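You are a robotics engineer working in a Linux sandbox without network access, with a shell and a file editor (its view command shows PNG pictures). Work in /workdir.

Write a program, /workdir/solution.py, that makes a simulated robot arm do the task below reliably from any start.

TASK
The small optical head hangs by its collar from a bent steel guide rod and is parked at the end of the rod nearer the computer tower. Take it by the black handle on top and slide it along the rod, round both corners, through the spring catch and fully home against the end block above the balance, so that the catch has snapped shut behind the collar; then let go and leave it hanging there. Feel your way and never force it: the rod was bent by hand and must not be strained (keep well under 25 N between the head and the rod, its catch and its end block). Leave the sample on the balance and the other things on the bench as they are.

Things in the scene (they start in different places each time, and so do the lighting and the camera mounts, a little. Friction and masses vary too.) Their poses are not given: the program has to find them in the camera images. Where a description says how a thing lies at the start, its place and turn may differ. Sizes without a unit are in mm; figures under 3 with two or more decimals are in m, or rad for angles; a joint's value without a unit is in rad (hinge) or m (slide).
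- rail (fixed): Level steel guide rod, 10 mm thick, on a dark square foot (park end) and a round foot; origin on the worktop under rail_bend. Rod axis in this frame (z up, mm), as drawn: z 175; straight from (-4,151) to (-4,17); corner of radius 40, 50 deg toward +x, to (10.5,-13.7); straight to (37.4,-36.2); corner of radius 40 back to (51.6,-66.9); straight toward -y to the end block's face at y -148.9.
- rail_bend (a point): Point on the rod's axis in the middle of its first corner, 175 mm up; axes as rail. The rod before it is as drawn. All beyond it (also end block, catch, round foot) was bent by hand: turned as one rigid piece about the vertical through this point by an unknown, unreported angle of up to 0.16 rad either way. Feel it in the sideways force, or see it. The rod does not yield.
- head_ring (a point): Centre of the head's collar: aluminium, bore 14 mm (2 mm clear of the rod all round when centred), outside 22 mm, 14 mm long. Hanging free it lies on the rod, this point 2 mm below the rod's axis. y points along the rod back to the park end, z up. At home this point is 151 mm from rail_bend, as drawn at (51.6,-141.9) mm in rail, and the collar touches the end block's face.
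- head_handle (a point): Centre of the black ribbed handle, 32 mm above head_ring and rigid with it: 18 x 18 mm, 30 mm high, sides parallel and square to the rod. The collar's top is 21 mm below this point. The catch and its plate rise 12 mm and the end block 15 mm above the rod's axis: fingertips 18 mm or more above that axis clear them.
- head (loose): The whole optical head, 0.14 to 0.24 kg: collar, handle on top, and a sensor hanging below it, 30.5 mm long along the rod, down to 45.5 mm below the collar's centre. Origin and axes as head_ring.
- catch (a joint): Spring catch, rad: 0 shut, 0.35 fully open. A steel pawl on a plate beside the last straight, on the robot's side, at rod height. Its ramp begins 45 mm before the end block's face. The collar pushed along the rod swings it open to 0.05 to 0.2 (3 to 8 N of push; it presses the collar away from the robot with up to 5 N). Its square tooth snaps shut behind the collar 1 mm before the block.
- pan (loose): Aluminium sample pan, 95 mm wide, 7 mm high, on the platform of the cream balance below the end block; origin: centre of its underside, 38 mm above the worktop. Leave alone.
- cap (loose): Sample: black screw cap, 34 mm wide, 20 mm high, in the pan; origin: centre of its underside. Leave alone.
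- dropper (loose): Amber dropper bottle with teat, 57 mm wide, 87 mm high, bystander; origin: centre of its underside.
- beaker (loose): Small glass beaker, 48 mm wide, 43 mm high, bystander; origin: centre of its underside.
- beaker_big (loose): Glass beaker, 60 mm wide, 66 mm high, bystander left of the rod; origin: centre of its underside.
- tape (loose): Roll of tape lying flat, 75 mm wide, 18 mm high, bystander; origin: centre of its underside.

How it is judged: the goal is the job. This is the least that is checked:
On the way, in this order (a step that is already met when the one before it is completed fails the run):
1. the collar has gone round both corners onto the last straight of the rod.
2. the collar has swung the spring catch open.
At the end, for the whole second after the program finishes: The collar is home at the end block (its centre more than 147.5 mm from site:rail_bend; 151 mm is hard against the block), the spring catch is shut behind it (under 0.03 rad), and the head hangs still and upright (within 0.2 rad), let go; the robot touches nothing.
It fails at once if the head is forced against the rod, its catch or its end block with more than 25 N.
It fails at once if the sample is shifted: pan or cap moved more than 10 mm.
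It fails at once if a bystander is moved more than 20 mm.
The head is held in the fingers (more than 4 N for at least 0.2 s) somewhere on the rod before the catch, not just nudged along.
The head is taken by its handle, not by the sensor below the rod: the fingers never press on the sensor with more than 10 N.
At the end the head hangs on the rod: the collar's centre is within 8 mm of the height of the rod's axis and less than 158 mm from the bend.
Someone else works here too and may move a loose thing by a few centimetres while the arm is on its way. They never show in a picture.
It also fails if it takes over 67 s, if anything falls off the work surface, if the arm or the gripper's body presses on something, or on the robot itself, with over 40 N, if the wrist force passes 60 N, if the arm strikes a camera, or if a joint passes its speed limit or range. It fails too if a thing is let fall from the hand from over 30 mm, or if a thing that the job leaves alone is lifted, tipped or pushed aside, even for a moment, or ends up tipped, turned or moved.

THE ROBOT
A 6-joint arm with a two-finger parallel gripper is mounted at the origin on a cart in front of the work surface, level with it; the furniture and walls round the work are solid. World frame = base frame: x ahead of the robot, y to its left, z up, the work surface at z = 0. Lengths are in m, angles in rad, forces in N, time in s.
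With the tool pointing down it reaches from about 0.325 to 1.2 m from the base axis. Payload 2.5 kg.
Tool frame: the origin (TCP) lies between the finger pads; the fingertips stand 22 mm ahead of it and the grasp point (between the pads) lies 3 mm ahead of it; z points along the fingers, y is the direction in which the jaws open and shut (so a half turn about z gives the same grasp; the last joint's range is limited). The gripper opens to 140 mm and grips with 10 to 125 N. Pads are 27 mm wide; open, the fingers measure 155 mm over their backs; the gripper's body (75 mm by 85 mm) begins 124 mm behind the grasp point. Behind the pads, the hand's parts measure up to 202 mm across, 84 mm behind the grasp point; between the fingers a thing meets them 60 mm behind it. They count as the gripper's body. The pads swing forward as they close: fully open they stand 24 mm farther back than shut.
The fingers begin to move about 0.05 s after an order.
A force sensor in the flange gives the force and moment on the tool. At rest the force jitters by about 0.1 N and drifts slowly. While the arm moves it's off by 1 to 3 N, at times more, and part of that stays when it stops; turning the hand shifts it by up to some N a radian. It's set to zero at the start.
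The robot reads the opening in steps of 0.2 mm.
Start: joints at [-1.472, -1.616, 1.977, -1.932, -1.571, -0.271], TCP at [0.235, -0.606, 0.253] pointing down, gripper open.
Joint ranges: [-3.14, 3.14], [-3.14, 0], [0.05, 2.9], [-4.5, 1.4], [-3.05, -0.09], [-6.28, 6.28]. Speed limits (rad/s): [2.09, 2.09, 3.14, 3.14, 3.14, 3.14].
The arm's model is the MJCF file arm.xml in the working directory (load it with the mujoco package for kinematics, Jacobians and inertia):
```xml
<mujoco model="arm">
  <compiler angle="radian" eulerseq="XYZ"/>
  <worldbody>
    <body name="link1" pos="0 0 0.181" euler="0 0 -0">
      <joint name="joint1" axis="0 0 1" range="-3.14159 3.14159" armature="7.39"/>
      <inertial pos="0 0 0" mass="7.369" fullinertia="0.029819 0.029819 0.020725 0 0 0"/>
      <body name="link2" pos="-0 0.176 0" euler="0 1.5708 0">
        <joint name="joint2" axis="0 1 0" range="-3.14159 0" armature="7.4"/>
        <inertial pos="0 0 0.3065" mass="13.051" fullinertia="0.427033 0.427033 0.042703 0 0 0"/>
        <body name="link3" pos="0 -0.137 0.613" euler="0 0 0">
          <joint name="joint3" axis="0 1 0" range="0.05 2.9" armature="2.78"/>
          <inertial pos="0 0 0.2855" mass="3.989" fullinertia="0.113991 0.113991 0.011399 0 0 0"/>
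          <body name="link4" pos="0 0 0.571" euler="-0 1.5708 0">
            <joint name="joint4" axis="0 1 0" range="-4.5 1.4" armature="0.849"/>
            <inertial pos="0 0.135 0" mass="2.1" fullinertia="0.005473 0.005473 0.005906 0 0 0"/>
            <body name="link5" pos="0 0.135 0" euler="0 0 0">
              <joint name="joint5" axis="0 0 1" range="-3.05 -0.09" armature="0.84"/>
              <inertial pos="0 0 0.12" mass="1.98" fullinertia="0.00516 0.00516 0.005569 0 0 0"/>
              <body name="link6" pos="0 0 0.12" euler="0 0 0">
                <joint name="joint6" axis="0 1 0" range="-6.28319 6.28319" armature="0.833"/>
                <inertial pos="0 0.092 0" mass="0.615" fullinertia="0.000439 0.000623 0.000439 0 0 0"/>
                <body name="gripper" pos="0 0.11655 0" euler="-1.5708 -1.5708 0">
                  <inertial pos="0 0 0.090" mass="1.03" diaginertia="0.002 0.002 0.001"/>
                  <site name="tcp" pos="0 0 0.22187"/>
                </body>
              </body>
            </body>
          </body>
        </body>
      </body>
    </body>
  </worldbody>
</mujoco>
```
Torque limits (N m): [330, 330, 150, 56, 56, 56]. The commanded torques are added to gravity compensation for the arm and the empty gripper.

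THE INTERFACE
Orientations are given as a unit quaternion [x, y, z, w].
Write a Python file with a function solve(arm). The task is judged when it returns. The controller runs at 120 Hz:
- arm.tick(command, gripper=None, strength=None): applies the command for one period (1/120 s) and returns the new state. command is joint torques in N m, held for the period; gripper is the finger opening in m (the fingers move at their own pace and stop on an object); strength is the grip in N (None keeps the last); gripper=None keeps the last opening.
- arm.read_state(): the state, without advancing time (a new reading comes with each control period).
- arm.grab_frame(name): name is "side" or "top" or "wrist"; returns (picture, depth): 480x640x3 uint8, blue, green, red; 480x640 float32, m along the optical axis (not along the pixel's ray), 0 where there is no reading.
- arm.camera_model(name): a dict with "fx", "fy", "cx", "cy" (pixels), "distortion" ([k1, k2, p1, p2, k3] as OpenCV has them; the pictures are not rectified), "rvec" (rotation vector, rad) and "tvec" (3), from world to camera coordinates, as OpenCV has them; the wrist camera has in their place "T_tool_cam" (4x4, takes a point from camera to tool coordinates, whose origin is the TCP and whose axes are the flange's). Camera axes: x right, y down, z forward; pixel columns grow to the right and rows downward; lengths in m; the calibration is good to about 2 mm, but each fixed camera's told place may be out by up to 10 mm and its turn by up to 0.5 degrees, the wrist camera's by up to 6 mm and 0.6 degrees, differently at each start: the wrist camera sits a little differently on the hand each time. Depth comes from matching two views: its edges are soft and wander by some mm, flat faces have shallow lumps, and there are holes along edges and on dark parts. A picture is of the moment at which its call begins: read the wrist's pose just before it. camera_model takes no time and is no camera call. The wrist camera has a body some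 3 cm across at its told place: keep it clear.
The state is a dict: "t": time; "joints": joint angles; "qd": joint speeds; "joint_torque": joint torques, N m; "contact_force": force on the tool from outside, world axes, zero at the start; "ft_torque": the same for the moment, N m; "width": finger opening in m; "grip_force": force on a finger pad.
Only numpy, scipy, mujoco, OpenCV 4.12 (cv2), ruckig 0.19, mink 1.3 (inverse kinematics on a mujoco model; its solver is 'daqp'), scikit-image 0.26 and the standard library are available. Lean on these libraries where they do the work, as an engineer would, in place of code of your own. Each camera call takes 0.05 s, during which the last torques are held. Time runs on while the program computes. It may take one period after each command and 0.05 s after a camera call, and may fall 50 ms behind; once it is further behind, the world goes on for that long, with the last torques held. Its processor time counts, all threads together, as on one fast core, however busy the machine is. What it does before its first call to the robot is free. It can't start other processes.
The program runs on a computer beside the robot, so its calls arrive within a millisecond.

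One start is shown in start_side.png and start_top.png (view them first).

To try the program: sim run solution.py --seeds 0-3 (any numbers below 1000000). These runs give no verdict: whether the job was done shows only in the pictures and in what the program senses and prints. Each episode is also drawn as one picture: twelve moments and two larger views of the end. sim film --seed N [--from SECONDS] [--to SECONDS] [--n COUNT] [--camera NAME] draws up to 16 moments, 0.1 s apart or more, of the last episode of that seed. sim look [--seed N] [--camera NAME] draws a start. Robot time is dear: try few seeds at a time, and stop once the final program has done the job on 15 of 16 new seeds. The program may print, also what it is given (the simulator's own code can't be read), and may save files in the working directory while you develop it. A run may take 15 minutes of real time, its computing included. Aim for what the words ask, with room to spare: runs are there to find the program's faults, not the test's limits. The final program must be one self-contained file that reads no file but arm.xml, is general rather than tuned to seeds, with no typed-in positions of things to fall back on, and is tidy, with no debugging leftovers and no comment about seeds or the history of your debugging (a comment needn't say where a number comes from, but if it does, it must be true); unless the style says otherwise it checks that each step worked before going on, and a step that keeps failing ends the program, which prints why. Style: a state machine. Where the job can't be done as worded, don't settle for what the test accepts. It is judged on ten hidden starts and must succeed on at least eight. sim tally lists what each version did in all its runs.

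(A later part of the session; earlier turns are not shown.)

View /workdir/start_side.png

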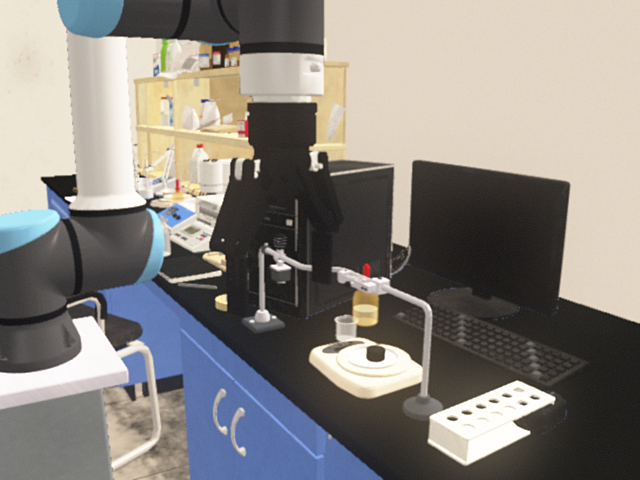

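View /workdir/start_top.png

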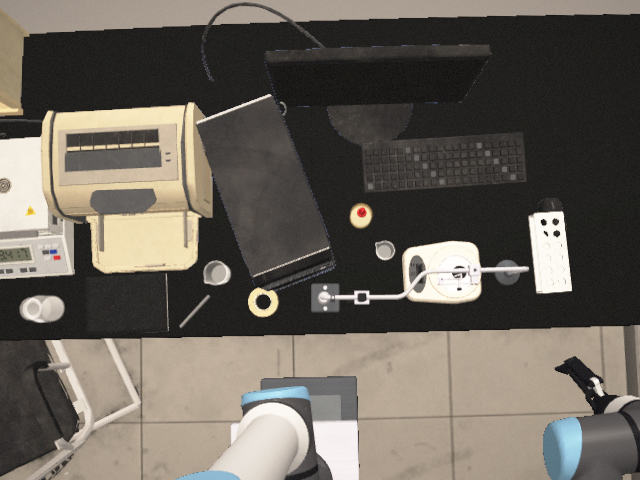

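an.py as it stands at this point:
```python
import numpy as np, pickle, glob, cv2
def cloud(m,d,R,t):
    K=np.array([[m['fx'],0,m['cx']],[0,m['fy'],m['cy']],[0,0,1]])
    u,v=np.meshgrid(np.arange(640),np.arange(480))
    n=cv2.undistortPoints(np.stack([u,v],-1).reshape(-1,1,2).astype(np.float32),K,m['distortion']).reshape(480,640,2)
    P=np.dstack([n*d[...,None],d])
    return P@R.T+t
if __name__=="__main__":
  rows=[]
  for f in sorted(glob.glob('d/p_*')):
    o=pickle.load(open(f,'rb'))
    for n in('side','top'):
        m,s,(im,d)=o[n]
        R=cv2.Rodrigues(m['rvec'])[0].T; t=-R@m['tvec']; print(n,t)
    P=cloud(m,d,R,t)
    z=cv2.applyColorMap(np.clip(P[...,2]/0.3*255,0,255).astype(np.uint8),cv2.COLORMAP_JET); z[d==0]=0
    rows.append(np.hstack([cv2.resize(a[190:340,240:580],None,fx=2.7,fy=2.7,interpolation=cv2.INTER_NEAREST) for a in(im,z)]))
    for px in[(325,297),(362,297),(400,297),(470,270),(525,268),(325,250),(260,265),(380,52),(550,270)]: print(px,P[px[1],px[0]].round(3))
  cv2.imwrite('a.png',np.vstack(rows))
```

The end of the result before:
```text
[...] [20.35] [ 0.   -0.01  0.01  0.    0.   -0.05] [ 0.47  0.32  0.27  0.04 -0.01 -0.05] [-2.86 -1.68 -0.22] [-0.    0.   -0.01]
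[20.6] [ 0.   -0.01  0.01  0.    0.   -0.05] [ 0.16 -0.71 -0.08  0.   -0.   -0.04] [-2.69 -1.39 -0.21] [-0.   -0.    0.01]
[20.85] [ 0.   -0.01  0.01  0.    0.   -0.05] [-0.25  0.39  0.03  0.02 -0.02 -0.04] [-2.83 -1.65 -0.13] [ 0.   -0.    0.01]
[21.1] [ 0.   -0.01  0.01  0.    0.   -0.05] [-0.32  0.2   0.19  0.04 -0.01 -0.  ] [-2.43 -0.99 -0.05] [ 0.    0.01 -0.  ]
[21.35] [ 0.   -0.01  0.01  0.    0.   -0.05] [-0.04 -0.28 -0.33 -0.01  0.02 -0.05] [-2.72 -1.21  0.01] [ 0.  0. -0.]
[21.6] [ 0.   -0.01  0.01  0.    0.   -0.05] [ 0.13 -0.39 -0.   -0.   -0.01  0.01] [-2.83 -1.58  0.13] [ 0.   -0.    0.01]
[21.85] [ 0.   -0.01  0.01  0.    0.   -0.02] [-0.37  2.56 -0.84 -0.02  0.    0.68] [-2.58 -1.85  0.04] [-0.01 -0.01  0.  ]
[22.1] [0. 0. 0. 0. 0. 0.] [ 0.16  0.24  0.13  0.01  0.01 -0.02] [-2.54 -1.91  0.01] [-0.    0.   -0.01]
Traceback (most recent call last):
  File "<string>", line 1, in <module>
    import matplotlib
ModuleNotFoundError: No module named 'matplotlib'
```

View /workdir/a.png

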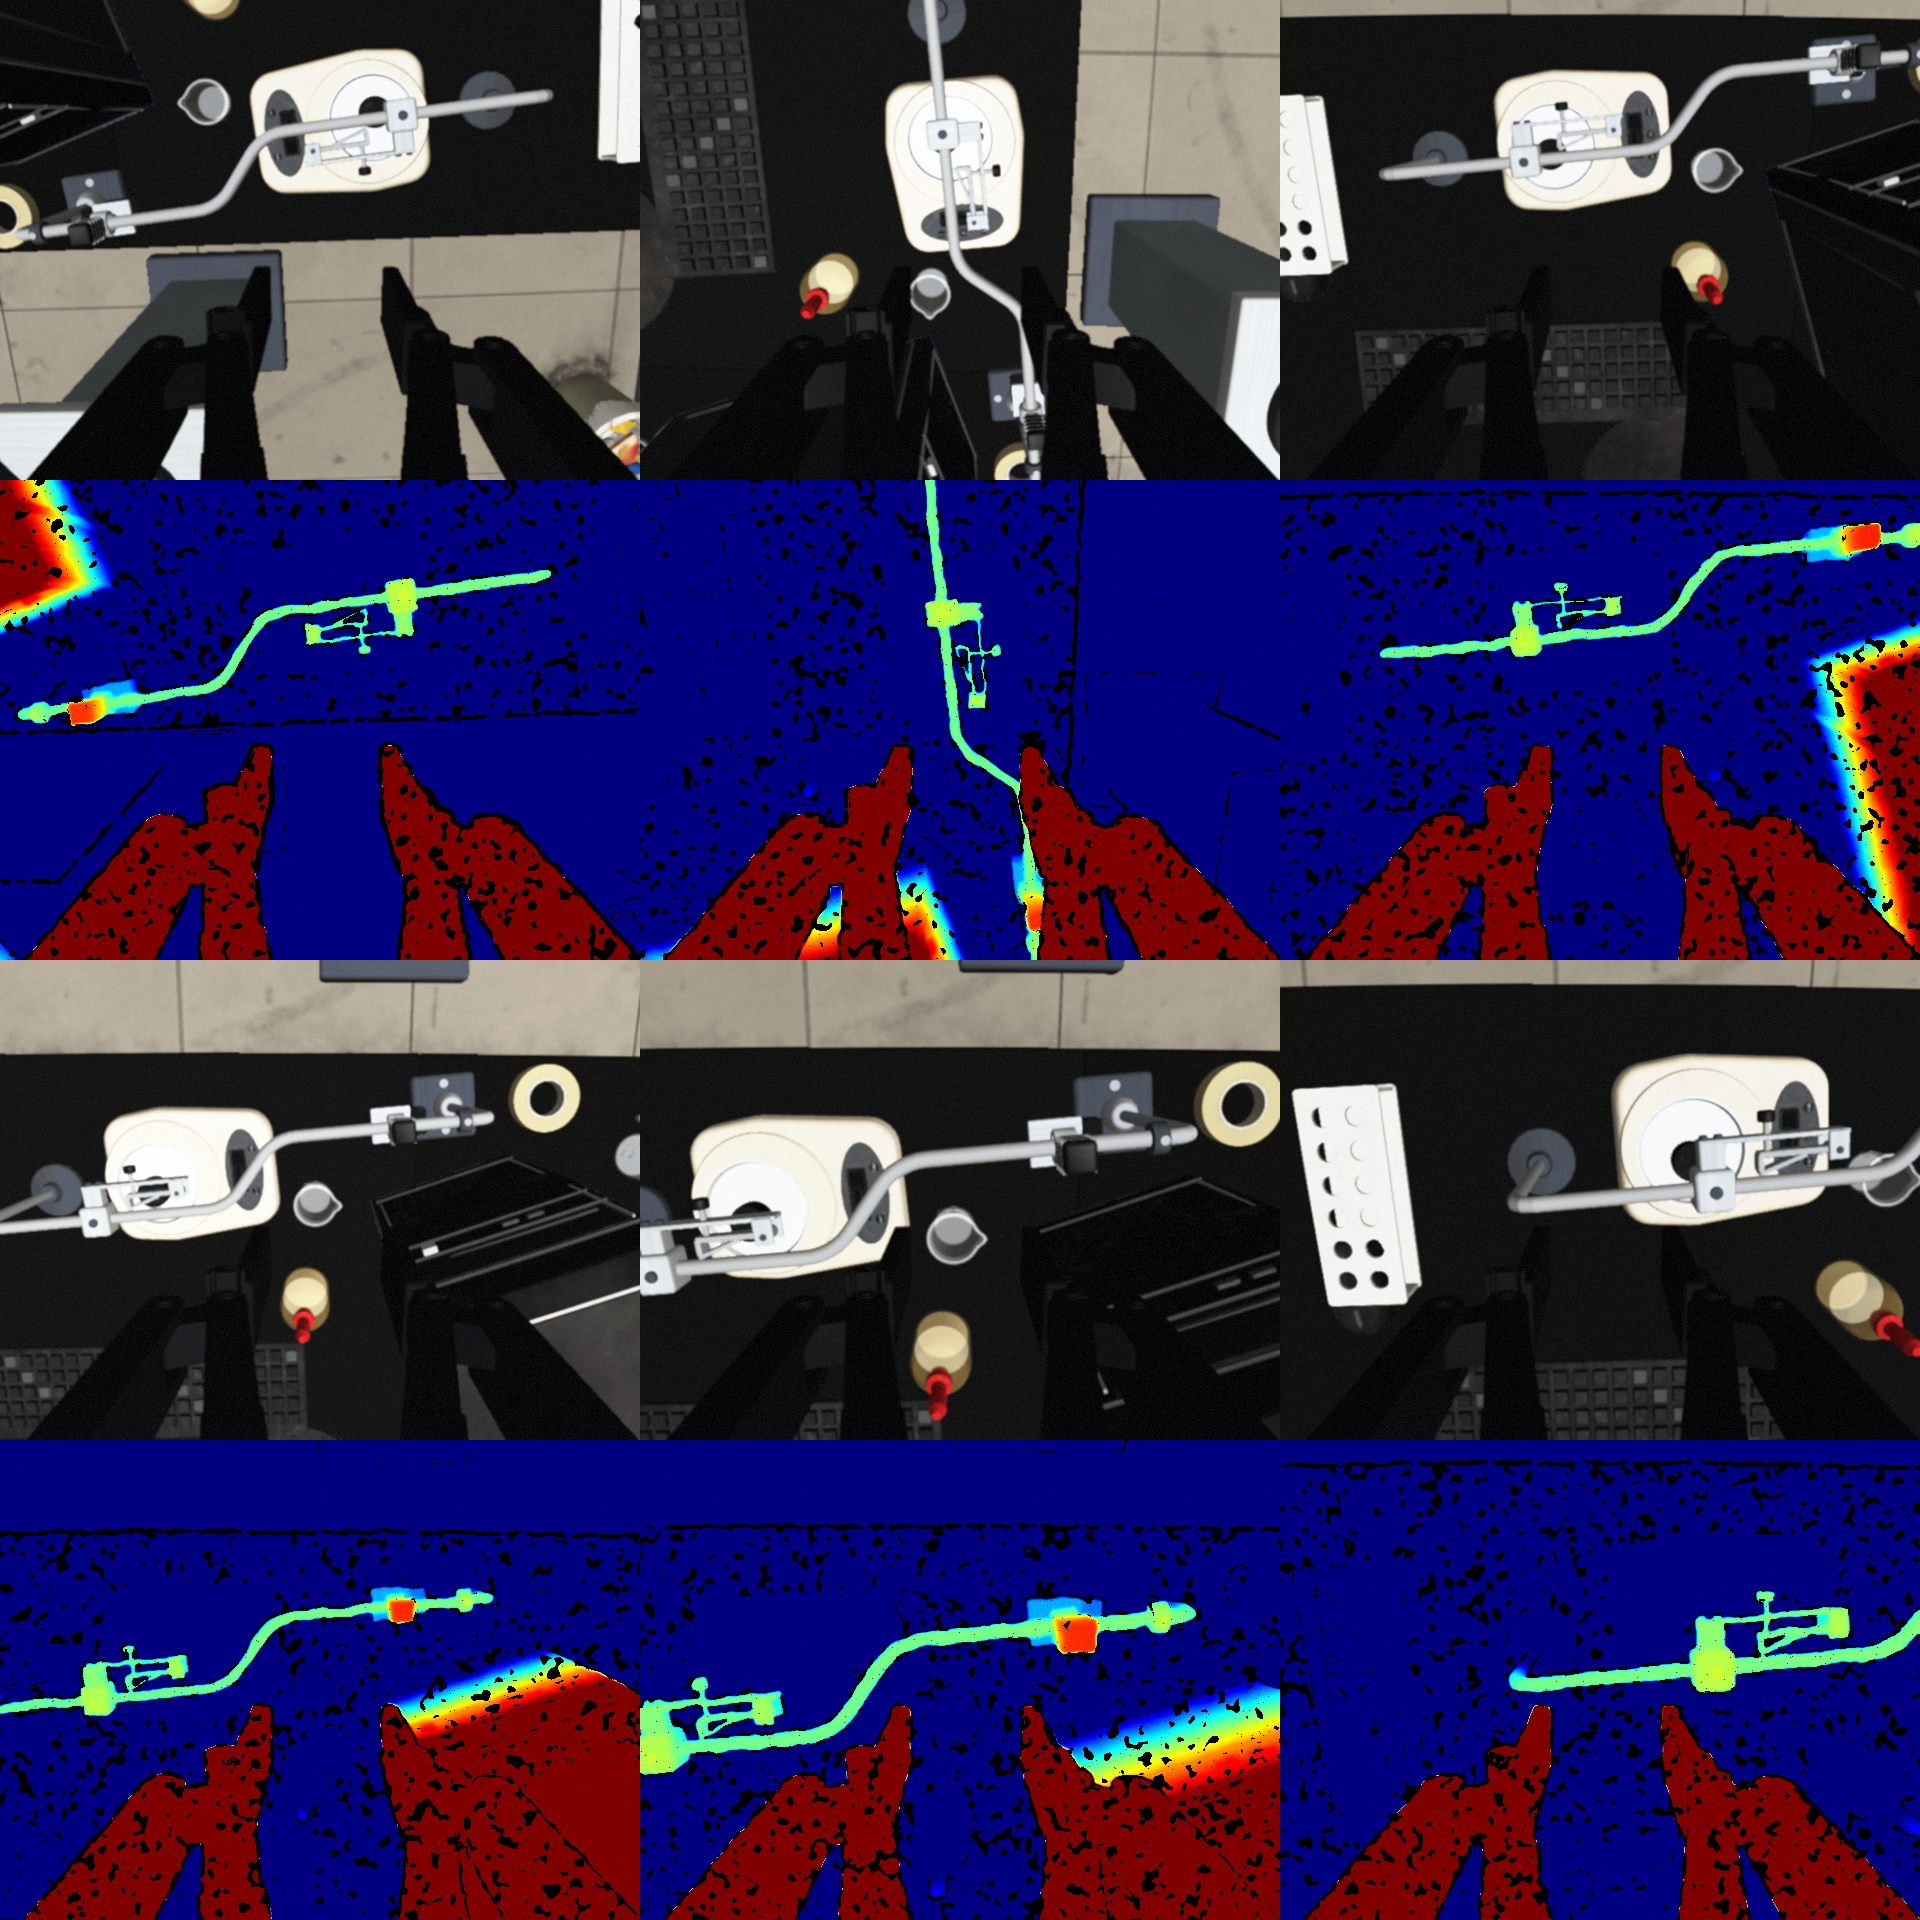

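```bash
cd /workdir; cat > solution.py <<'E'
"""Slide the optical head along its bent guide rod and latch it at the end block.

The top camera finds the rod roughly. Wrist pictures from opposite sides then give
the rod's pose, its bend and the wrist camera's mounting error in one fit. The hand
takes the handle with its jaws along the rod, which keeps it slim beside the computer
tower, and leads the collar on a soft Cartesian spring that gives way to the rod.
"""
from collections import Counter, namedtuple
from enum import Enum, auto

import cv2
import mink
import mujoco
import numpy as np
from ruckig import InputParameter, Ruckig, Trajectory
from scipy import ndimage
from scipy.optimize import least_squares
from scipy.spatial import cKDTree
from scipy.spatial.transform import Rotation

DT = 1 / 120
UP = np.array([0.0, 0.0, 1.0])

# The rod. A "station" is a distance along its axis from rail_bend, positive toward home.
ROD_Z = 0.175
ROD_RADIUS = 0.005
CORNER_ANGLE = np.radians(50)
CORNER_LENGTH = 0.040 * CORNER_ANGLE
S_FIRST_CORNER = -CORNER_LENGTH / 2
S_PARK_END = S_FIRST_CORNER - 0.134
S_SECOND_CORNER = CORNER_LENGTH / 2 + 0.035
S_LAST_STRAIGHT = S_SECOND_CORNER + CORNER_LENGTH
S_BLOCK = S_LAST_STRAIGHT + 0.082
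S_TAIL = S_BLOCK + 0.095                # the rod runs straight on behind the block

# The head, and how it is held.
COLLAR_LENGTH = 0.014
COLLAR_PLAY = 0.002
S_HOME = S_BLOCK - COLLAR_LENGTH / 2
S_BEFORE_CATCH = S_HOME - 0.050
HANGING_Z = ROD_Z - COLLAR_PLAY
HANDLE_WIDTH = 0.018
HANDLE_TOP_Z = HANGING_Z + 0.047
TCP_ABOVE_COLLAR = 0.045                # fingertips 21 mm or more above the rod's axis
JAWS_OPEN = 0.050
GRIP_STRENGTH = 60.0

# Heights of the TCP.
TRAVEL_Z = ROD_Z + 0.225
HOVER_Z = HANDLE_TOP_Z + 0.045

# Spring between the hand and its target: along the rod, across it, up (N/m); turns (N m/rad).
STIFFNESS = np.array([2500.0, 1200.0, 1000.0, 200.0, 200.0, 100.0])
HEAD_WEIGHT = 1.9
FORCE_LIMIT = 14.0                      # any move near the rod stops at this force
SEAT_FORCE = 8.0
TUG_FORCE = 5.0

MAX_TRIES = 3


class StepFailed(Exception):
    """A step did not have the result it should."""


def tool_down(heading):
    """Tool pointing down, jaws along `heading`, wrist camera on its right."""
    c, s = np.cos(heading), np.sin(heading)
    return np.array([[s, -c, 0.0], [-c, -s, 0.0], [0.0, 0.0, -1.0]])


def path_axes(heading):
    """Columns: along `heading`, to its left, up."""
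    c, s = np.cos(heading), np.sin(heading)
    return np.array([[c, -s, 0.0], [s, c, 0.0], [0.0, 0.0, 1.0]])


def profile(start, goal, speed, acceleration):
    """Yield position, speed and acceleration for each period of a jerk-limited move."""
    n = len(start)
    request, trajectory = InputParameter(n), Trajectory(n)
    request.current_position, request.target_position = list(start), list(goal)
    request.max_velocity = list(np.ones(n) * speed)
    request.max_acceleration = list(np.ones(n) * acceleration)
    request.max_jerk = list(np.full(n, 5.0) * acceleration)
    Ruckig(n).calculate(request, trajectory)
    for t in np.arange(DT, trajectory.duration + DT, DT):
        yield [np.array(v) for v in trajectory.at_time(min(t, trajectory.duration))]


class Rod:
    """The rod's axis in the world, for a rail at (x, y, yaw) bent by `bend`."""

    STEP = 0.0005
    STATIONS = np.arange(round(S_PARK_END / STEP), round(S_TAIL / STEP)) * STEP

    def __init__(self, x, y, yaw, bend):
        self.params = np.array([x, y, yaw, bend])
        middles = self.STATIONS + self.STEP / 2
        turn = np.interp(middles,
                         [S_FIRST_CORNER, -S_FIRST_CORNER, S_SECOND_CORNER, S_LAST_STRAIGHT],
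                         [0.0, CORNER_ANGLE, CORNER_ANGLE, 0.0])
        self.headings = yaw - np.pi / 2 + turn + bend * (middles > 0)
        self.tangents = np.c_[np.cos(self.headings), np.sin(self.headings)]
        xy = (np.cumsum(self.tangents, axis=0) - self.tangents) * self.STEP
        self.xy = xy - xy[np.argmin(np.abs(self.STATIONS))] + [x, y]

    def point(self, station, z=ROD_Z):
        return np.array([np.interp(station, self.STATIONS, v) for v in self.xy.T] + [z])

    def heading(self, station):
        """Direction of the stretch of rod that a collar at `station` covers."""
        covered = station + np.linspace(-0.5, 0.5, 29) * COLLAR_LENGTH
        return np.interp(covered, self.STATIONS, self.headings).mean()

    def locate(self, points):
        """Station of each point, and its distance to the left of the axis."""
        nearest = cKDTree(self.xy).query(points[:, :2])[1]
        offset, tangent = points[:, :2] - self.xy[nearest], self.tangents[nearest]
        return (self.STATIONS[nearest] + (offset * tangent).sum(axis=1),
                tangent[:, 0] * offset[:, 1] - tangent[:, 1] * offset[:, 0])


class View(namedtuple("View", "points rotation position")):
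    """Depth points in a camera's frame, with the camera's told pose in the world."""

    def pose(self, mount_error):
        """The camera's pose corrected by a shift and a rotation vector in its own frame."""
        return (self.rotation @ Rotation.from_rotvec(mount_error[3:]).as_matrix(),
                self.position + self.rotation @ mount_error[:3])

    def world(self, mount_error):
        rotation, position = self.pose(mount_error)
        return self.points @ rotation.T + position

    def on_plane(self, mount_error, z):
        """Where the points' rays cross the level plane at height z."""
        rotation, position = self.pose(mount_error)
        rays = self.points @ rotation.T
        return position + rays * ((z - position[2]) / rays[:, 2:])

    def only(self, chosen):
        return self._replace(points=self.points[chosen])

    def slab(self, mount_error, z, tolerance):
        return self.only(np.abs(self.world(mount_error)[:, 2] - z) < tolerance)


class Robot:
    """Stiff joint moves for free space, and a soft spring at the collar for contact."""

    def __init__(self, arm):
        self.model = mujoco.MjModel.from_xml_path("arm.xml")
        self.model.opt.gravity[:] = 0.0         # the arm compensates for gravity itself
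        self.data = mujoco.MjData(self.model)
        self.tcp = self.model.site("tcp").id
        self.arm = arm
        self.state = arm.read_state()
        self.opening = JAWS_OPEN
        self.q_target = self.state["joints"].copy()
        self.integral = np.zeros(6)
        self.target = None                      # (x, y, z, heading) of the collar while soft
        self.lift = 0.0
        self.raw_force = np.zeros(3)
        self.force_zero = np.zeros(3)
        self.rays = {}

    def tool_pose(self):
        self.data.qpos[:] = self.state["joints"]
        self.data.qvel[:] = self.state["qd"]
        mujoco.mj_forward(self.model, self.data)
        return (self.data.site_xpos[self.tcp].copy(),
                self.data.site_xmat[self.tcp].reshape(3, 3).copy())

    def collar(self):
        """Where the collar's centre is when the handle is held."""
        position, rotation = self.tool_pose()
        return position + TCP_ABOVE_COLLAR * rotation[:, 2]

    def force(self):
        """Smoothed force on the hand: along its heading, to the left, up."""
        return (self.raw_force - self.force_zero) @ path_axes(self.target[3])

    def _send(self, torque):
        self.state = self.arm.tick(torque + self.data.qfrc_bias, self.opening, GRIP_STRENGTH)
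        self.raw_force += 0.3 * (self.state["contact_force"] - self.raw_force)

    def _stiff_step(self, q, qd, qdd):
        """One period of computed-torque control."""
        omega = 30.0
        self.q_target, self.target = q, None
        self.tool_pose()
        error = q - self.state["joints"]
        self.integral += error * DT
        wanted = qdd + omega**2 * (error + 5.0 * self.integral) + 1.6 * omega * (qd - self.state["qd"])
        torque = np.zeros(6)
        mujoco.mj_mulM(self.model, self.data, torque, wanted)
        self._send(torque)

    def soft_step(self, target):
        """One period of impedance control toward a collar target (x, y, z, heading)."""
        rate = (target - self.target) / DT
        self.target = target
        position, rotation = self.tool_pose()
        collar = position + TCP_ABOVE_COLLAR * rotation[:, 2]
        jacobian = np.zeros((6, 6))
        mujoco.mj_jac(self.model, self.data, jacobian[:3], jacobian[3:], collar,
                      self.model.site_bodyid[self.tcp])
        to_path = np.kron(np.eye(2), path_axes(target[3]).T)
        jacobian = to_path @ jacobian
        turn = Rotation.from_matrix(tool_down(target[3]) @ rotation.T).as_rotvec()
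        error = to_path @ np.r_[target[:3] - collar, turn]
        error_rate = to_path @ np.r_[rate[:3], 0.0, 0.0, rate[3]] - jacobian @ self.state["qd"]

        response = np.zeros((6, 6))
        mujoco.mj_solveM(self.model, self.data, response, jacobian)
        mobility, modes = np.linalg.eigh(response @ jacobian.T)
        root = (modes / np.sqrt(mobility)) @ modes.T * np.sqrt(STIFFNESS)
        damping = 0.8 * (root + root.T)
        wrench = STIFFNESS * error + damping @ error_rate
        wrench[2] += self.lift
        self._send(jacobian.T @ wrench)

    def hold(self, seconds=DT):
        for _ in range(round(seconds / DT)):
            if self.target is None:
                self._stiff_step(self.q_target, np.zeros(6), np.zeros(6))
            else:
                self.soft_step(self.target)

    def zero_force(self):
        """Take the present force, at rest, as zero."""
        samples = []
        for _ in range(20):
            self.hold()
            samples.append(self.state["contact_force"])
        self.force_zero = np.mean(samples, axis=0)

    def _joints_for(self, position, rotation):
        configuration = mink.Configuration(self.model, self.q_target)
        task = mink.FrameTask("tcp", "site", position_cost=1.0, orientation_cost=0.3, gain=0.5)
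        task.set_target(mink.SE3.from_rotation_and_translation(mink.SO3.from_matrix(rotation), position))
        # Start with the turn about the vertical made by the last joint alone.
        guess = self.q_target.copy()
        guess[5] += Rotation.from_matrix(self.tool_pose()[1].T @ rotation).as_rotvec()[2]
        configuration.update(guess)
        for i in range(60):
            configuration.integrate_inplace(mink.solve_ik(configuration, [task], 1.0, "daqp", 1e-6), 1.0)
            if np.abs(task.compute_error(configuration)).max() < 1e-5:
                return configuration.q
            if i % 5 == 0:
                self.hold()
        raise StepFailed(f"cannot reach {np.round(position, 3)}")

    def travel(self, position, rotation):
        """Move the TCP through free space."""
        if self.target is not None:
            self.q_target = self.state["joints"].copy()
        goal = self._joints_for(position, rotation)
        for sample in profile(self.q_target, goal, [1.2] * 5 + [2.2], [2.0] * 5 + [5.0]):
            self._stiff_step(*sample)
        self.hold(0.15)
        if np.linalg.norm(self.tool_pose()[0] - position) > 0.003:
            raise StepFailed("the arm did not arrive where it was sent")

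    def soften(self, heading):
        """Change to the soft spring, where the hand is now."""
        self.target = np.r_[self.collar(), heading]

    def soft_move(self, goal, speed, force_limit=FORCE_LIMIT):
        """Lead the collar target to the point `goal`, stopping if the hand meets something."""
        for point, _, _ in profile(self.target[:3], goal, speed, 0.1):
            self.soft_step(np.r_[point, self.target[3]])
            if np.linalg.norm(self.force()) > force_limit:
                raise StepFailed("the hand met something in its way")

    def move_jaws(self, opening, speed):
        for width, _, _ in profile([self.opening], [opening], speed, 1.0):
            self.opening = float(width[0])
            self.hold()

    def look(self, name):
        """Take a depth picture; the arm must be at rest."""
        camera = self.arm.camera_model(name)
        if name not in self.rays:
            self.rays[name] = self._pixel_rays(camera)
        if name == "wrist":
            position, rotation = self.tool_pose()
            mount = camera["T_tool_cam"]
            rotation, position = rotation @ mount[:3, :3], position + rotation @ mount[:3, 3]
        else:
            rotation = Rotation.from_rotvec(camera["rvec"]).as_matrix().T
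            position = -rotation @ camera["tvec"]
        depth = self.arm.grab_frame(name)[1].ravel()
        seen = depth > 0
        view = View(self.rays[name][seen] * depth[seen, None], rotation, position)
        self.state = self.arm.read_state()
        self.hold(0.05)
        return view

    def _pixel_rays(self, camera):
        matrix = np.array([[camera["fx"], 0, camera["cx"]], [0, camera["fy"], camera["cy"]], [0, 0, 1]])
        pixels = np.dstack(np.meshgrid(np.arange(640.0), np.arange(480.0))).reshape(-1, 1, 2)
        parts = []
        for part in np.array_split(pixels, 12):
            parts.append(cv2.undistortPoints(part, matrix, np.asarray(camera["distortion"]))[:, 0])
            self.hold()
        return np.c_[np.vstack(parts), np.ones(len(pixels))]


# Perception. `keep_alive` is called during long computations so that the arm stays controlled.

def search_rod(view, keep_alive):
    """Find the rod in a top view as a thin line of its own shape and height."""
    cell, size, half = 0.005, 400, 60
    corner = view.position[:2] - size * cell / 2
    points = view.world(np.zeros(6))

    def occupancy(chosen):
        cells = np.round((points[chosen, :2] - corner) / cell).astype(int)
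        cells = cells[((cells >= 0) & (cells < size)).all(axis=1)]
        grid = np.zeros((size, size), np.uint8)
        grid[cells[:, 1], cells[:, 0]] = 1
        return grid

    tall = cv2.dilate(occupancy(points[:, 2] > ROD_Z - 0.035), np.ones((3, 3)))
    bulky = cv2.morphologyEx(tall, cv2.MORPH_OPEN, np.ones((17, 17)))
    level = occupancy(np.abs(points[:, 2] - ROD_Z) < 0.035) & (1 - cv2.dilate(bulky, np.ones((3, 3))))
    distance = cv2.distanceTransform(1 - level, cv2.DIST_L2, 3) * cell
    closeness = np.clip(1 - distance / 0.015, 0, 1)

    best_score, best = 0.0, None
    for yaw in np.arange(-1.2, 1.21, 0.06):
        for bend in (-0.12, -0.04, 0.04, 0.12):
            line = np.round(Rod(0, 0, yaw, bend).xy / cell).astype(np.int32) + half
            template = cv2.polylines(np.zeros((2 * half + 1,) * 2, np.float32), [line], False, 1.0)
            scores = cv2.matchTemplate(closeness, template / template.sum(), cv2.TM_CCORR)
            _, score, _, place = cv2.minMaxLoc(scores)
            if score > best_score:
                best_score, best = score, (*(corner + (np.array(place) + half) * cell), yaw, bend)
            keep_alive()
    if best_score < 0.6:
        raise StepFailed(f"no rod in the top picture (best match {best_score:.2f})")
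    return Rod(*best)


def rod_samples(view, rod, mount_error, reach):
    """Boil a view down to the mean points of short slices of bare rod near the estimate."""
    slice_length = 0.004
    points = view.world(mount_error)
    station, side = rod.locate(points)
    height = points[:, 2] - ROD_Z
    number = np.floor((station - S_PARK_END) / slice_length).astype(int)
    usable = (station > S_PARK_END) & (station < S_TAIL) & (np.abs(station - S_BLOCK) > 0.035)
    means = []
    for n in np.unique(number[usable]):
        here = usable & (number == n) & (np.abs(side) < reach)
        if here.sum() >= 10 and np.ptp(side[here]) < 3 * ROD_RADIUS and height[here].max() < 0.020:
            means.append(view.points[here].mean(axis=0))
    return view._replace(points=np.reshape(means, (-1, 3)))


def fit_rod(views, rod, keep_alive):
    """Fit the rod's pose and bend and the wrist camera's mounting error to wrist views."""
    mount_spread = np.array([0.004] * 3 + [0.007] * 3)
    side_noise, height_noise = 0.0007, 0.004
    surface_z = ROD_Z + 0.7 * ROD_RADIUS

    def side_errors(x, samples):
        return Rod(*x[:4]).locate(np.vstack([s.on_plane(x[4:], surface_z) for s in samples]))[1]

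    def residuals(x, samples):
        heights = np.concatenate([s.world(x[4:])[:, 2] for s in samples])
        return np.r_[side_errors(x, samples) / side_noise, (heights - surface_z) / height_noise,
                     x[4:] / mount_spread]

    x = np.r_[rod.params, np.zeros(6)]
    for reach in (0.028, 0.012, 0.012):
        samples = []
        for view in views:
            samples.append(rod_samples(view, Rod(*x[:4]), x[4:], reach))
            keep_alive(3 * DT)
        if min(len(s.points) for s in samples) < 10:
            raise StepFailed("too little of the rod shows in a wrist picture")
        for _ in range(3):
            x = least_squares(residuals, x, args=(samples,), loss="soft_l1", x_scale=0.01, max_nfev=3).x
            keep_alive(5 * DT)
    misfit = np.percentile(np.abs(side_errors(x, samples)), 80)
    if misfit > 0.0015 or abs(x[3]) > 0.2:
        raise StepFailed(f"the rod does not match its drawing (off by {misfit * 1e3:.1f} mm, bend {x[3]:.2f})")
    return Rod(*x[:4]), x[4:]


def find_handle(view, rod, mount_error, first, last):
    """Station and sideways offset of the handle's top face, sought between two stations."""
    top = view.slab(mount_error, HANDLE_TOP_Z, 0.005).on_plane(mount_error, HANDLE_TOP_Z)
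    station, side = rod.locate(top)
    near = (station > first) & (station < last) & (np.abs(side) < 0.020)
    if near.sum() < 60:
        raise StepFailed("the handle is not to be seen on the rod")
    near &= np.abs(station - np.median(station[near])) < HANDLE_WIDTH
    low, high = np.percentile(np.c_[station[near], side[near]], [3, 97], axis=0)
    if np.abs(high - low - HANDLE_WIDTH).max() > 0.007:
        raise StepFailed("what shows on the rod is not the size of the handle")
    return (low + high) / 2


class State(Enum):
    SURVEY = auto()
    MEASURE_ROD = auto()
    APPROACH = auto()
    GRASP = auto()
    SLIDE = auto()
    LATCH = auto()
    TEST_CATCH = auto()
    RELEASE = auto()
    CONFIRM = auto()
    DONE = auto()


class Job:
    """The state machine: each step returns the next state or raises StepFailed."""

    def __init__(self, arm):
        self.robot = Robot(arm)
        self.rod = None
        self.mount_error = np.zeros(6)
        self.station = (S_PARK_END + S_FIRST_CORNER) / 2    # where the collar is sought or led
        self.give = np.zeros(2)                 # how far the path has yielded: to the left, up
        self.holding = False

    def run(self):
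        # state: (its step, the state to go back to if the step fails)
        steps = {
            State.SURVEY: (self.survey, State.SURVEY),
            State.MEASURE_ROD: (self.measure_rod, State.MEASURE_ROD),
            State.APPROACH: (self.approach, State.APPROACH),
            State.GRASP: (self.grasp, State.APPROACH),
            State.SLIDE: (self.slide, State.APPROACH),
            State.LATCH: (self.latch, State.APPROACH),
            State.TEST_CATCH: (self.test_catch, State.LATCH),
            State.RELEASE: (self.release, State.RELEASE),
            State.CONFIRM: (self.confirm, State.APPROACH),
        }
        state, failures = State.SURVEY, Counter()
        while state is not State.DONE:
            step, fallback = steps[state]
            try:
                state = step()
            except StepFailed as reason:
                failures[state] += 1
                print(f"{state.name} failed: {reason}")
                if failures[state] >= MAX_TRIES:
                    print(f"Giving up: {state.name} failed {MAX_TRIES} times.")
                    self.abandon()
                    return
                state = fallback
        print("Done: the head hangs at the end block and the catch is shut behind it.")

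    # Steps

    def survey(self):
        self.rod = search_rod(self.robot.look("top"), self.robot.hold)
        return State.MEASURE_ROD

    def measure_rod(self):
        """Look at the rod with the hand turned three ways, so that the mounting error shows."""
        robot = self.robot
        position, rotation = robot.tool_pose()
        robot.travel(np.r_[position[:2], TRAVEL_Z], rotation)
        views = []
        for station, turn in ((S_LAST_STRAIGHT, 0.9 * np.pi), (S_FIRST_CORNER, 0.45 * np.pi),
                              (S_BEFORE_CATCH, 0.0), (S_PARK_END / 3, 0.0)):
            rotation = tool_down(self.rod.heading(S_PARK_END) + turn)
            robot.travel(self.rod.point(station, TRAVEL_Z) - 0.03 * rotation[:, 0], rotation)
            views.append(robot.look("wrist").slab(np.zeros(6), ROD_Z + 0.015, 0.040))
        self.rod, self.mount_error = fit_rod(views, self.rod, robot.hold)
        self.station = find_handle(views[-1], self.rod, self.mount_error, S_PARK_END, S_BLOCK)[0]
        print(f"The rod is bent by {self.rod.params[3]:+.3f} rad.")
        return State.APPROACH

    def approach(self):
        """Hover over the handle until a fresh picture shows it right below the jaws."""
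        robot = self.robot
        self.let_go()
        if robot.tool_pose()[0][2] > HOVER_Z + 0.02:
            self.hover(TRAVEL_Z)
        for _ in range(5):
            self.hover(HOVER_Z)
            expected = self.station
            self.station, side = self.see_handle(S_PARK_END - HANDLE_WIDTH, S_BLOCK + HANDLE_WIDTH)
            if abs(self.station - expected) < 0.003 and abs(side) < 0.003:
                return State.GRASP
        raise StepFailed("the head does not hang still")

    def grasp(self):
        robot = self.robot
        robot.soften(self.rod.heading(self.station))
        robot.zero_force()
        robot.soft_move(self.rod.point(self.station, HANGING_Z), 0.03, force_limit=5.0)
        robot.hold(0.2)
        between_pads = JAWS_OPEN / 2 - 0.005
        seen = self.see_handle(self.station - between_pads, self.station + between_pads)[0]
        if abs(seen - self.station) > 0.003:
            raise StepFailed("the handle is no longer midway between the jaws")
        robot.zero_force()
        self.holding = True
        self.give[:] = 0.0
        robot.move_jaws(HANDLE_WIDTH + 0.008, 0.08)
        robot.move_jaws(HANDLE_WIDTH - 0.004, 0.02)
        robot.opening = 0.0
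        robot.hold(0.3)
        self.check_grip()
        self.carry_weight(True)
        return State.SLIDE

    def slide(self):
        """Go round both corners and stop short of the catch."""
        if self.station < S_BEFORE_CATCH:
            if not self.lead(S_BEFORE_CATCH, 0.022, FORCE_LIMIT):
                raise StepFailed("the collar binds on the rod")
            self.robot.hold(0.2)
            if np.linalg.norm(self.robot.collar() - self.robot.target[:3]) < 0.001:
                self.robot.zero_force()         # the spring is slack, so the reading is drift
        return State.LATCH

    def latch(self):
        """Push through the catch, then creep on until the end block is felt."""
        near_home = S_HOME - 0.005
        if self.station < near_home and not self.lead(near_home, 0.012, FORCE_LIMIT):
            raise StepFailed("the catch does not give way")
        if self.lead(S_HOME + 0.010, 0.004, SEAT_FORCE):
            raise StepFailed("the end block was not felt")
        self.robot.hold(0.3)
        short = S_HOME - self.collar_station()
        if short > 0.003:
            raise StepFailed(f"the collar stopped {short * 1e3:.0f} mm short of the end block")
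        return State.TEST_CATCH

    def test_catch(self):
        """Tug gently backward: a shut catch holds the collar. Then go back to the block."""
        if self.lead(S_HOME - 0.008, 0.005, TUG_FORCE) or self.collar_station() < S_HOME - 0.005:
            raise StepFailed("the catch has not shut behind the collar")
        if self.lead(S_HOME + 0.010, 0.004, SEAT_FORCE / 2):
            raise StepFailed("the end block was not felt again")
        return State.RELEASE

    def release(self):
        self.let_go()
        return State.CONFIRM

    def confirm(self):
        self.robot.hold(1.0)
        station, side = self.see_handle(S_LAST_STRAIGHT, S_BLOCK + HANDLE_WIDTH)
        if abs(station - S_HOME) > 0.003 or abs(side) > 0.004:
            raise StepFailed("the head does not hang upright at the end block")
        return State.DONE

    def abandon(self):
        """Leave the head hanging wherever it is, with the hand clear of it."""
        try:
            self.let_go()
        except StepFailed as reason:
            print(f"Could not withdraw: {reason}")

    # Parts of steps

    def hover(self, z):
        self.robot.travel(self.rod.point(self.station, z), tool_down(self.rod.heading(self.station)))

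    def see_handle(self, first, last):
        return find_handle(self.robot.look("wrist"), self.rod, self.mount_error, first, last)

    def collar_station(self):
        return self.rod.locate(self.robot.collar()[None])[0][0]

    def check_grip(self):
        state = self.robot.state
        if abs(state["width"] - HANDLE_WIDTH) > 0.004 or state["grip_force"] < 10.0:
            raise StepFailed(f"the handle is not held (jaws {state['width'] * 1e3:.1f} mm apart, "
                             f"{state['grip_force']:.0f} N)")

    def carry_weight(self, carry):
        """Lift the collar until it is centred on the rod, or lay it back on the rod."""
        robot = self.robot
        z, lift = (ROD_Z, HEAD_WEIGHT) if carry else (HANGING_Z, 0.0)
        start = robot.target.copy()
        for height, robot.lift in np.linspace([start[2], robot.lift], [z + self.give[1], lift], 48):
            robot.soft_step(np.r_[start[:2], height, start[3]])
        robot.hold(0.2)

    def lead(self, goal, top_speed, stop_force):
        """Lead the collar to station `goal`. False if it was resisted with `stop_force` first.

        The pace drops as the resistance grows, and the path yields to forces across the rod.
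        """
        robot = self.robot
        acceleration, free_force, yield_rate = 0.05, 3.0, 0.001
        direction, speed = np.sign(goal - self.station), 0.0
        while (remaining := direction * (goal - self.station)) > 1e-5:
            self.check_grip()
            force = robot.force()
            resistance = -direction * force[0]
            if resistance > stop_force:
                return False
            if np.linalg.norm(force[1:]) > FORCE_LIMIT:
                raise StepFailed("the collar presses too hard on the side of the rod")
            excess = force[1:] - np.clip(force[1:], -free_force, free_force)
            if self.station < S_BEFORE_CATCH:   # beyond it, the sideways force is the pawl's
                self.give = np.clip(self.give + yield_rate * excess * DT, -0.006, 0.006)
            pace = top_speed * np.clip(1.3 - resistance / stop_force, 0.3, 1.0)
            speed = min(speed + acceleration * DT, pace, np.sqrt(2 * acceleration * remaining))
            self.station += direction * min(speed * DT, remaining)
            heading = self.rod.heading(self.station)
            point = self.rod.point(self.station) + path_axes(heading)[:, 1:] @ self.give
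            robot.soft_step(np.r_[point, heading])
        return True

    def let_go(self):
        """If the hand is down at the rod: slacken the spring, set the head down, open, rise."""
        robot = self.robot
        if robot.target is None:
            return
        if self.holding:
            robot.soft_move(np.r_[robot.collar()[:2], robot.target[2]], 0.01, force_limit=np.inf)
            self.carry_weight(False)
            robot.opening = robot.state["width"] - 0.004
            robot.move_jaws(HANDLE_WIDTH + 0.006, 0.015)
            robot.move_jaws(JAWS_OPEN, 0.08)
            robot.hold(0.2)
            if robot.state["width"] < JAWS_OPEN - 0.005:
                raise StepFailed("the jaws did not open")
            self.holding = False
        robot.soft_move(np.r_[robot.target[:2], HOVER_Z - TCP_ABOVE_COLLAR], 0.06,
                        force_limit=np.linalg.norm(robot.force()) + FORCE_LIMIT)
        robot.hold(0.2)


def solve(arm):
    Job(arm).run()
E
cat > off.py <<'E'
from solution import *
import pickle,glob,time
from an import cloud
np.set_printoptions(precision=4,suppress=True,linewidth=200)
def tv(m,d):
    R=cv2.Rodrigues(m['rvec'])[0].T; return View(cloud(m,d,np.eye(3),0)[d>0],R,-R@m['tvec'])
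ka=lambda *a:0
for f in sorted(glob.glob('d/p_*')):
    m,s,(im,d)=pickle.load(open(f,'rb'))['top']; v=tv(m,d);t=time.process_time(); print(search_rod(v,ka).params,time.process_time()-t)
o=pickle.load(open('d/w.pkl','rb')); rod=search_rod(tv(o['top'][0],o['top'][1][1]),ka); m=o['cam'];T=m['T_tool_cam']
V=[View(cloud(m,d,np.eye(3),0)[d>0],R@T[:3,:3],p+R@T[:3,3]) for (p,R),(im,d) in o['v']]
W=[v.slab(np.zeros(6),.19,.04) for v in V]
for idx in([0,1,2,3],[0,2],[0,4,5],range(7)):
    t=time.process_time(); r,e=fit_rod([W[i] for i in idx],rod,ka); print(r.params,e,r.point(S_HOME),r.point(-.1),time.process_time()-t)
for v in V[:5]:
    try: print(find_handle(v,r,e,S_PARK_END,0))
    except StepFailed as x: print(x)
out=[]
for v,((p,R),(im,d)) in zip(V[:6],o['v']):
    Rc,pc=v.pose(e); tp=(v.world(e)-p)@R; tp=tp[(tp[:,2]<.035)&(abs(tp[:,0])<.02)&(abs(tp[:,1])<.04)]; print('tip',np.percentile(tp[:,2],99.9),tp[tp[:,2]>0].mean(0))
    K=np.array([[m['fx'],0,m['cx']],[0,m['fy'],m['cy']],[0,0,1]])
    im=cv2.resize(im,None,fx=2,fy=2)
    for sg in(-1,1):
      P=np.array([r.point(s)+sg*.005*path_axes(r.heading(s))[:,1] for s in np.r_[np.arange(S_BLOCK,S_PARK_END,-.006)]])
      for u in cv2.projectPoints((P-pc)@Rc,np.zeros(3),np.zeros(3),K,m['distortion'])[0][:,0]: cv2.circle(im,tuple(np.round(u*2+.5).astype(int)),1,(0,0,255),-1)
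    out.append(im[:640])
cv2.imwrite('a.png',np.vstack([out[0],out[4],out[5]]))
E
python3 off.py
```

View /workdir/a.png

```text
[ 0.4488 -0.2008  0.06    0.04  ] 0.9073160410000001
[ 0.4586 -0.2053  0.12   -0.04  ] 0.8640444629999999
[ 0.4639 -0.2716 -0.12    0.04  ] 0.8831394609999998
Traceback (most recent call last):
  File "/workdir/off.py", line 14, in <module>
    t=time.process_time(); r,e=fit_rod([W[i] for i in idx],rod,ka); print(r.params,e,r.point(S_HOME),r.point(-.1),time.process_time()-t)
                               ~~~~~~~^^^^^^^^^^^^^^^^^^^^^^^^^^^^
  File "/workdir/solution.py", line 390, in fit_rod
    raise StepFailed(f"the rod does not match its drawing (off by {misfit * 1e3:.1f} mm, bend {x[3]:.2f})")
solution.StepFailed: the rod does not match its drawing (off by 9.2 mm, bend 0.12)
```

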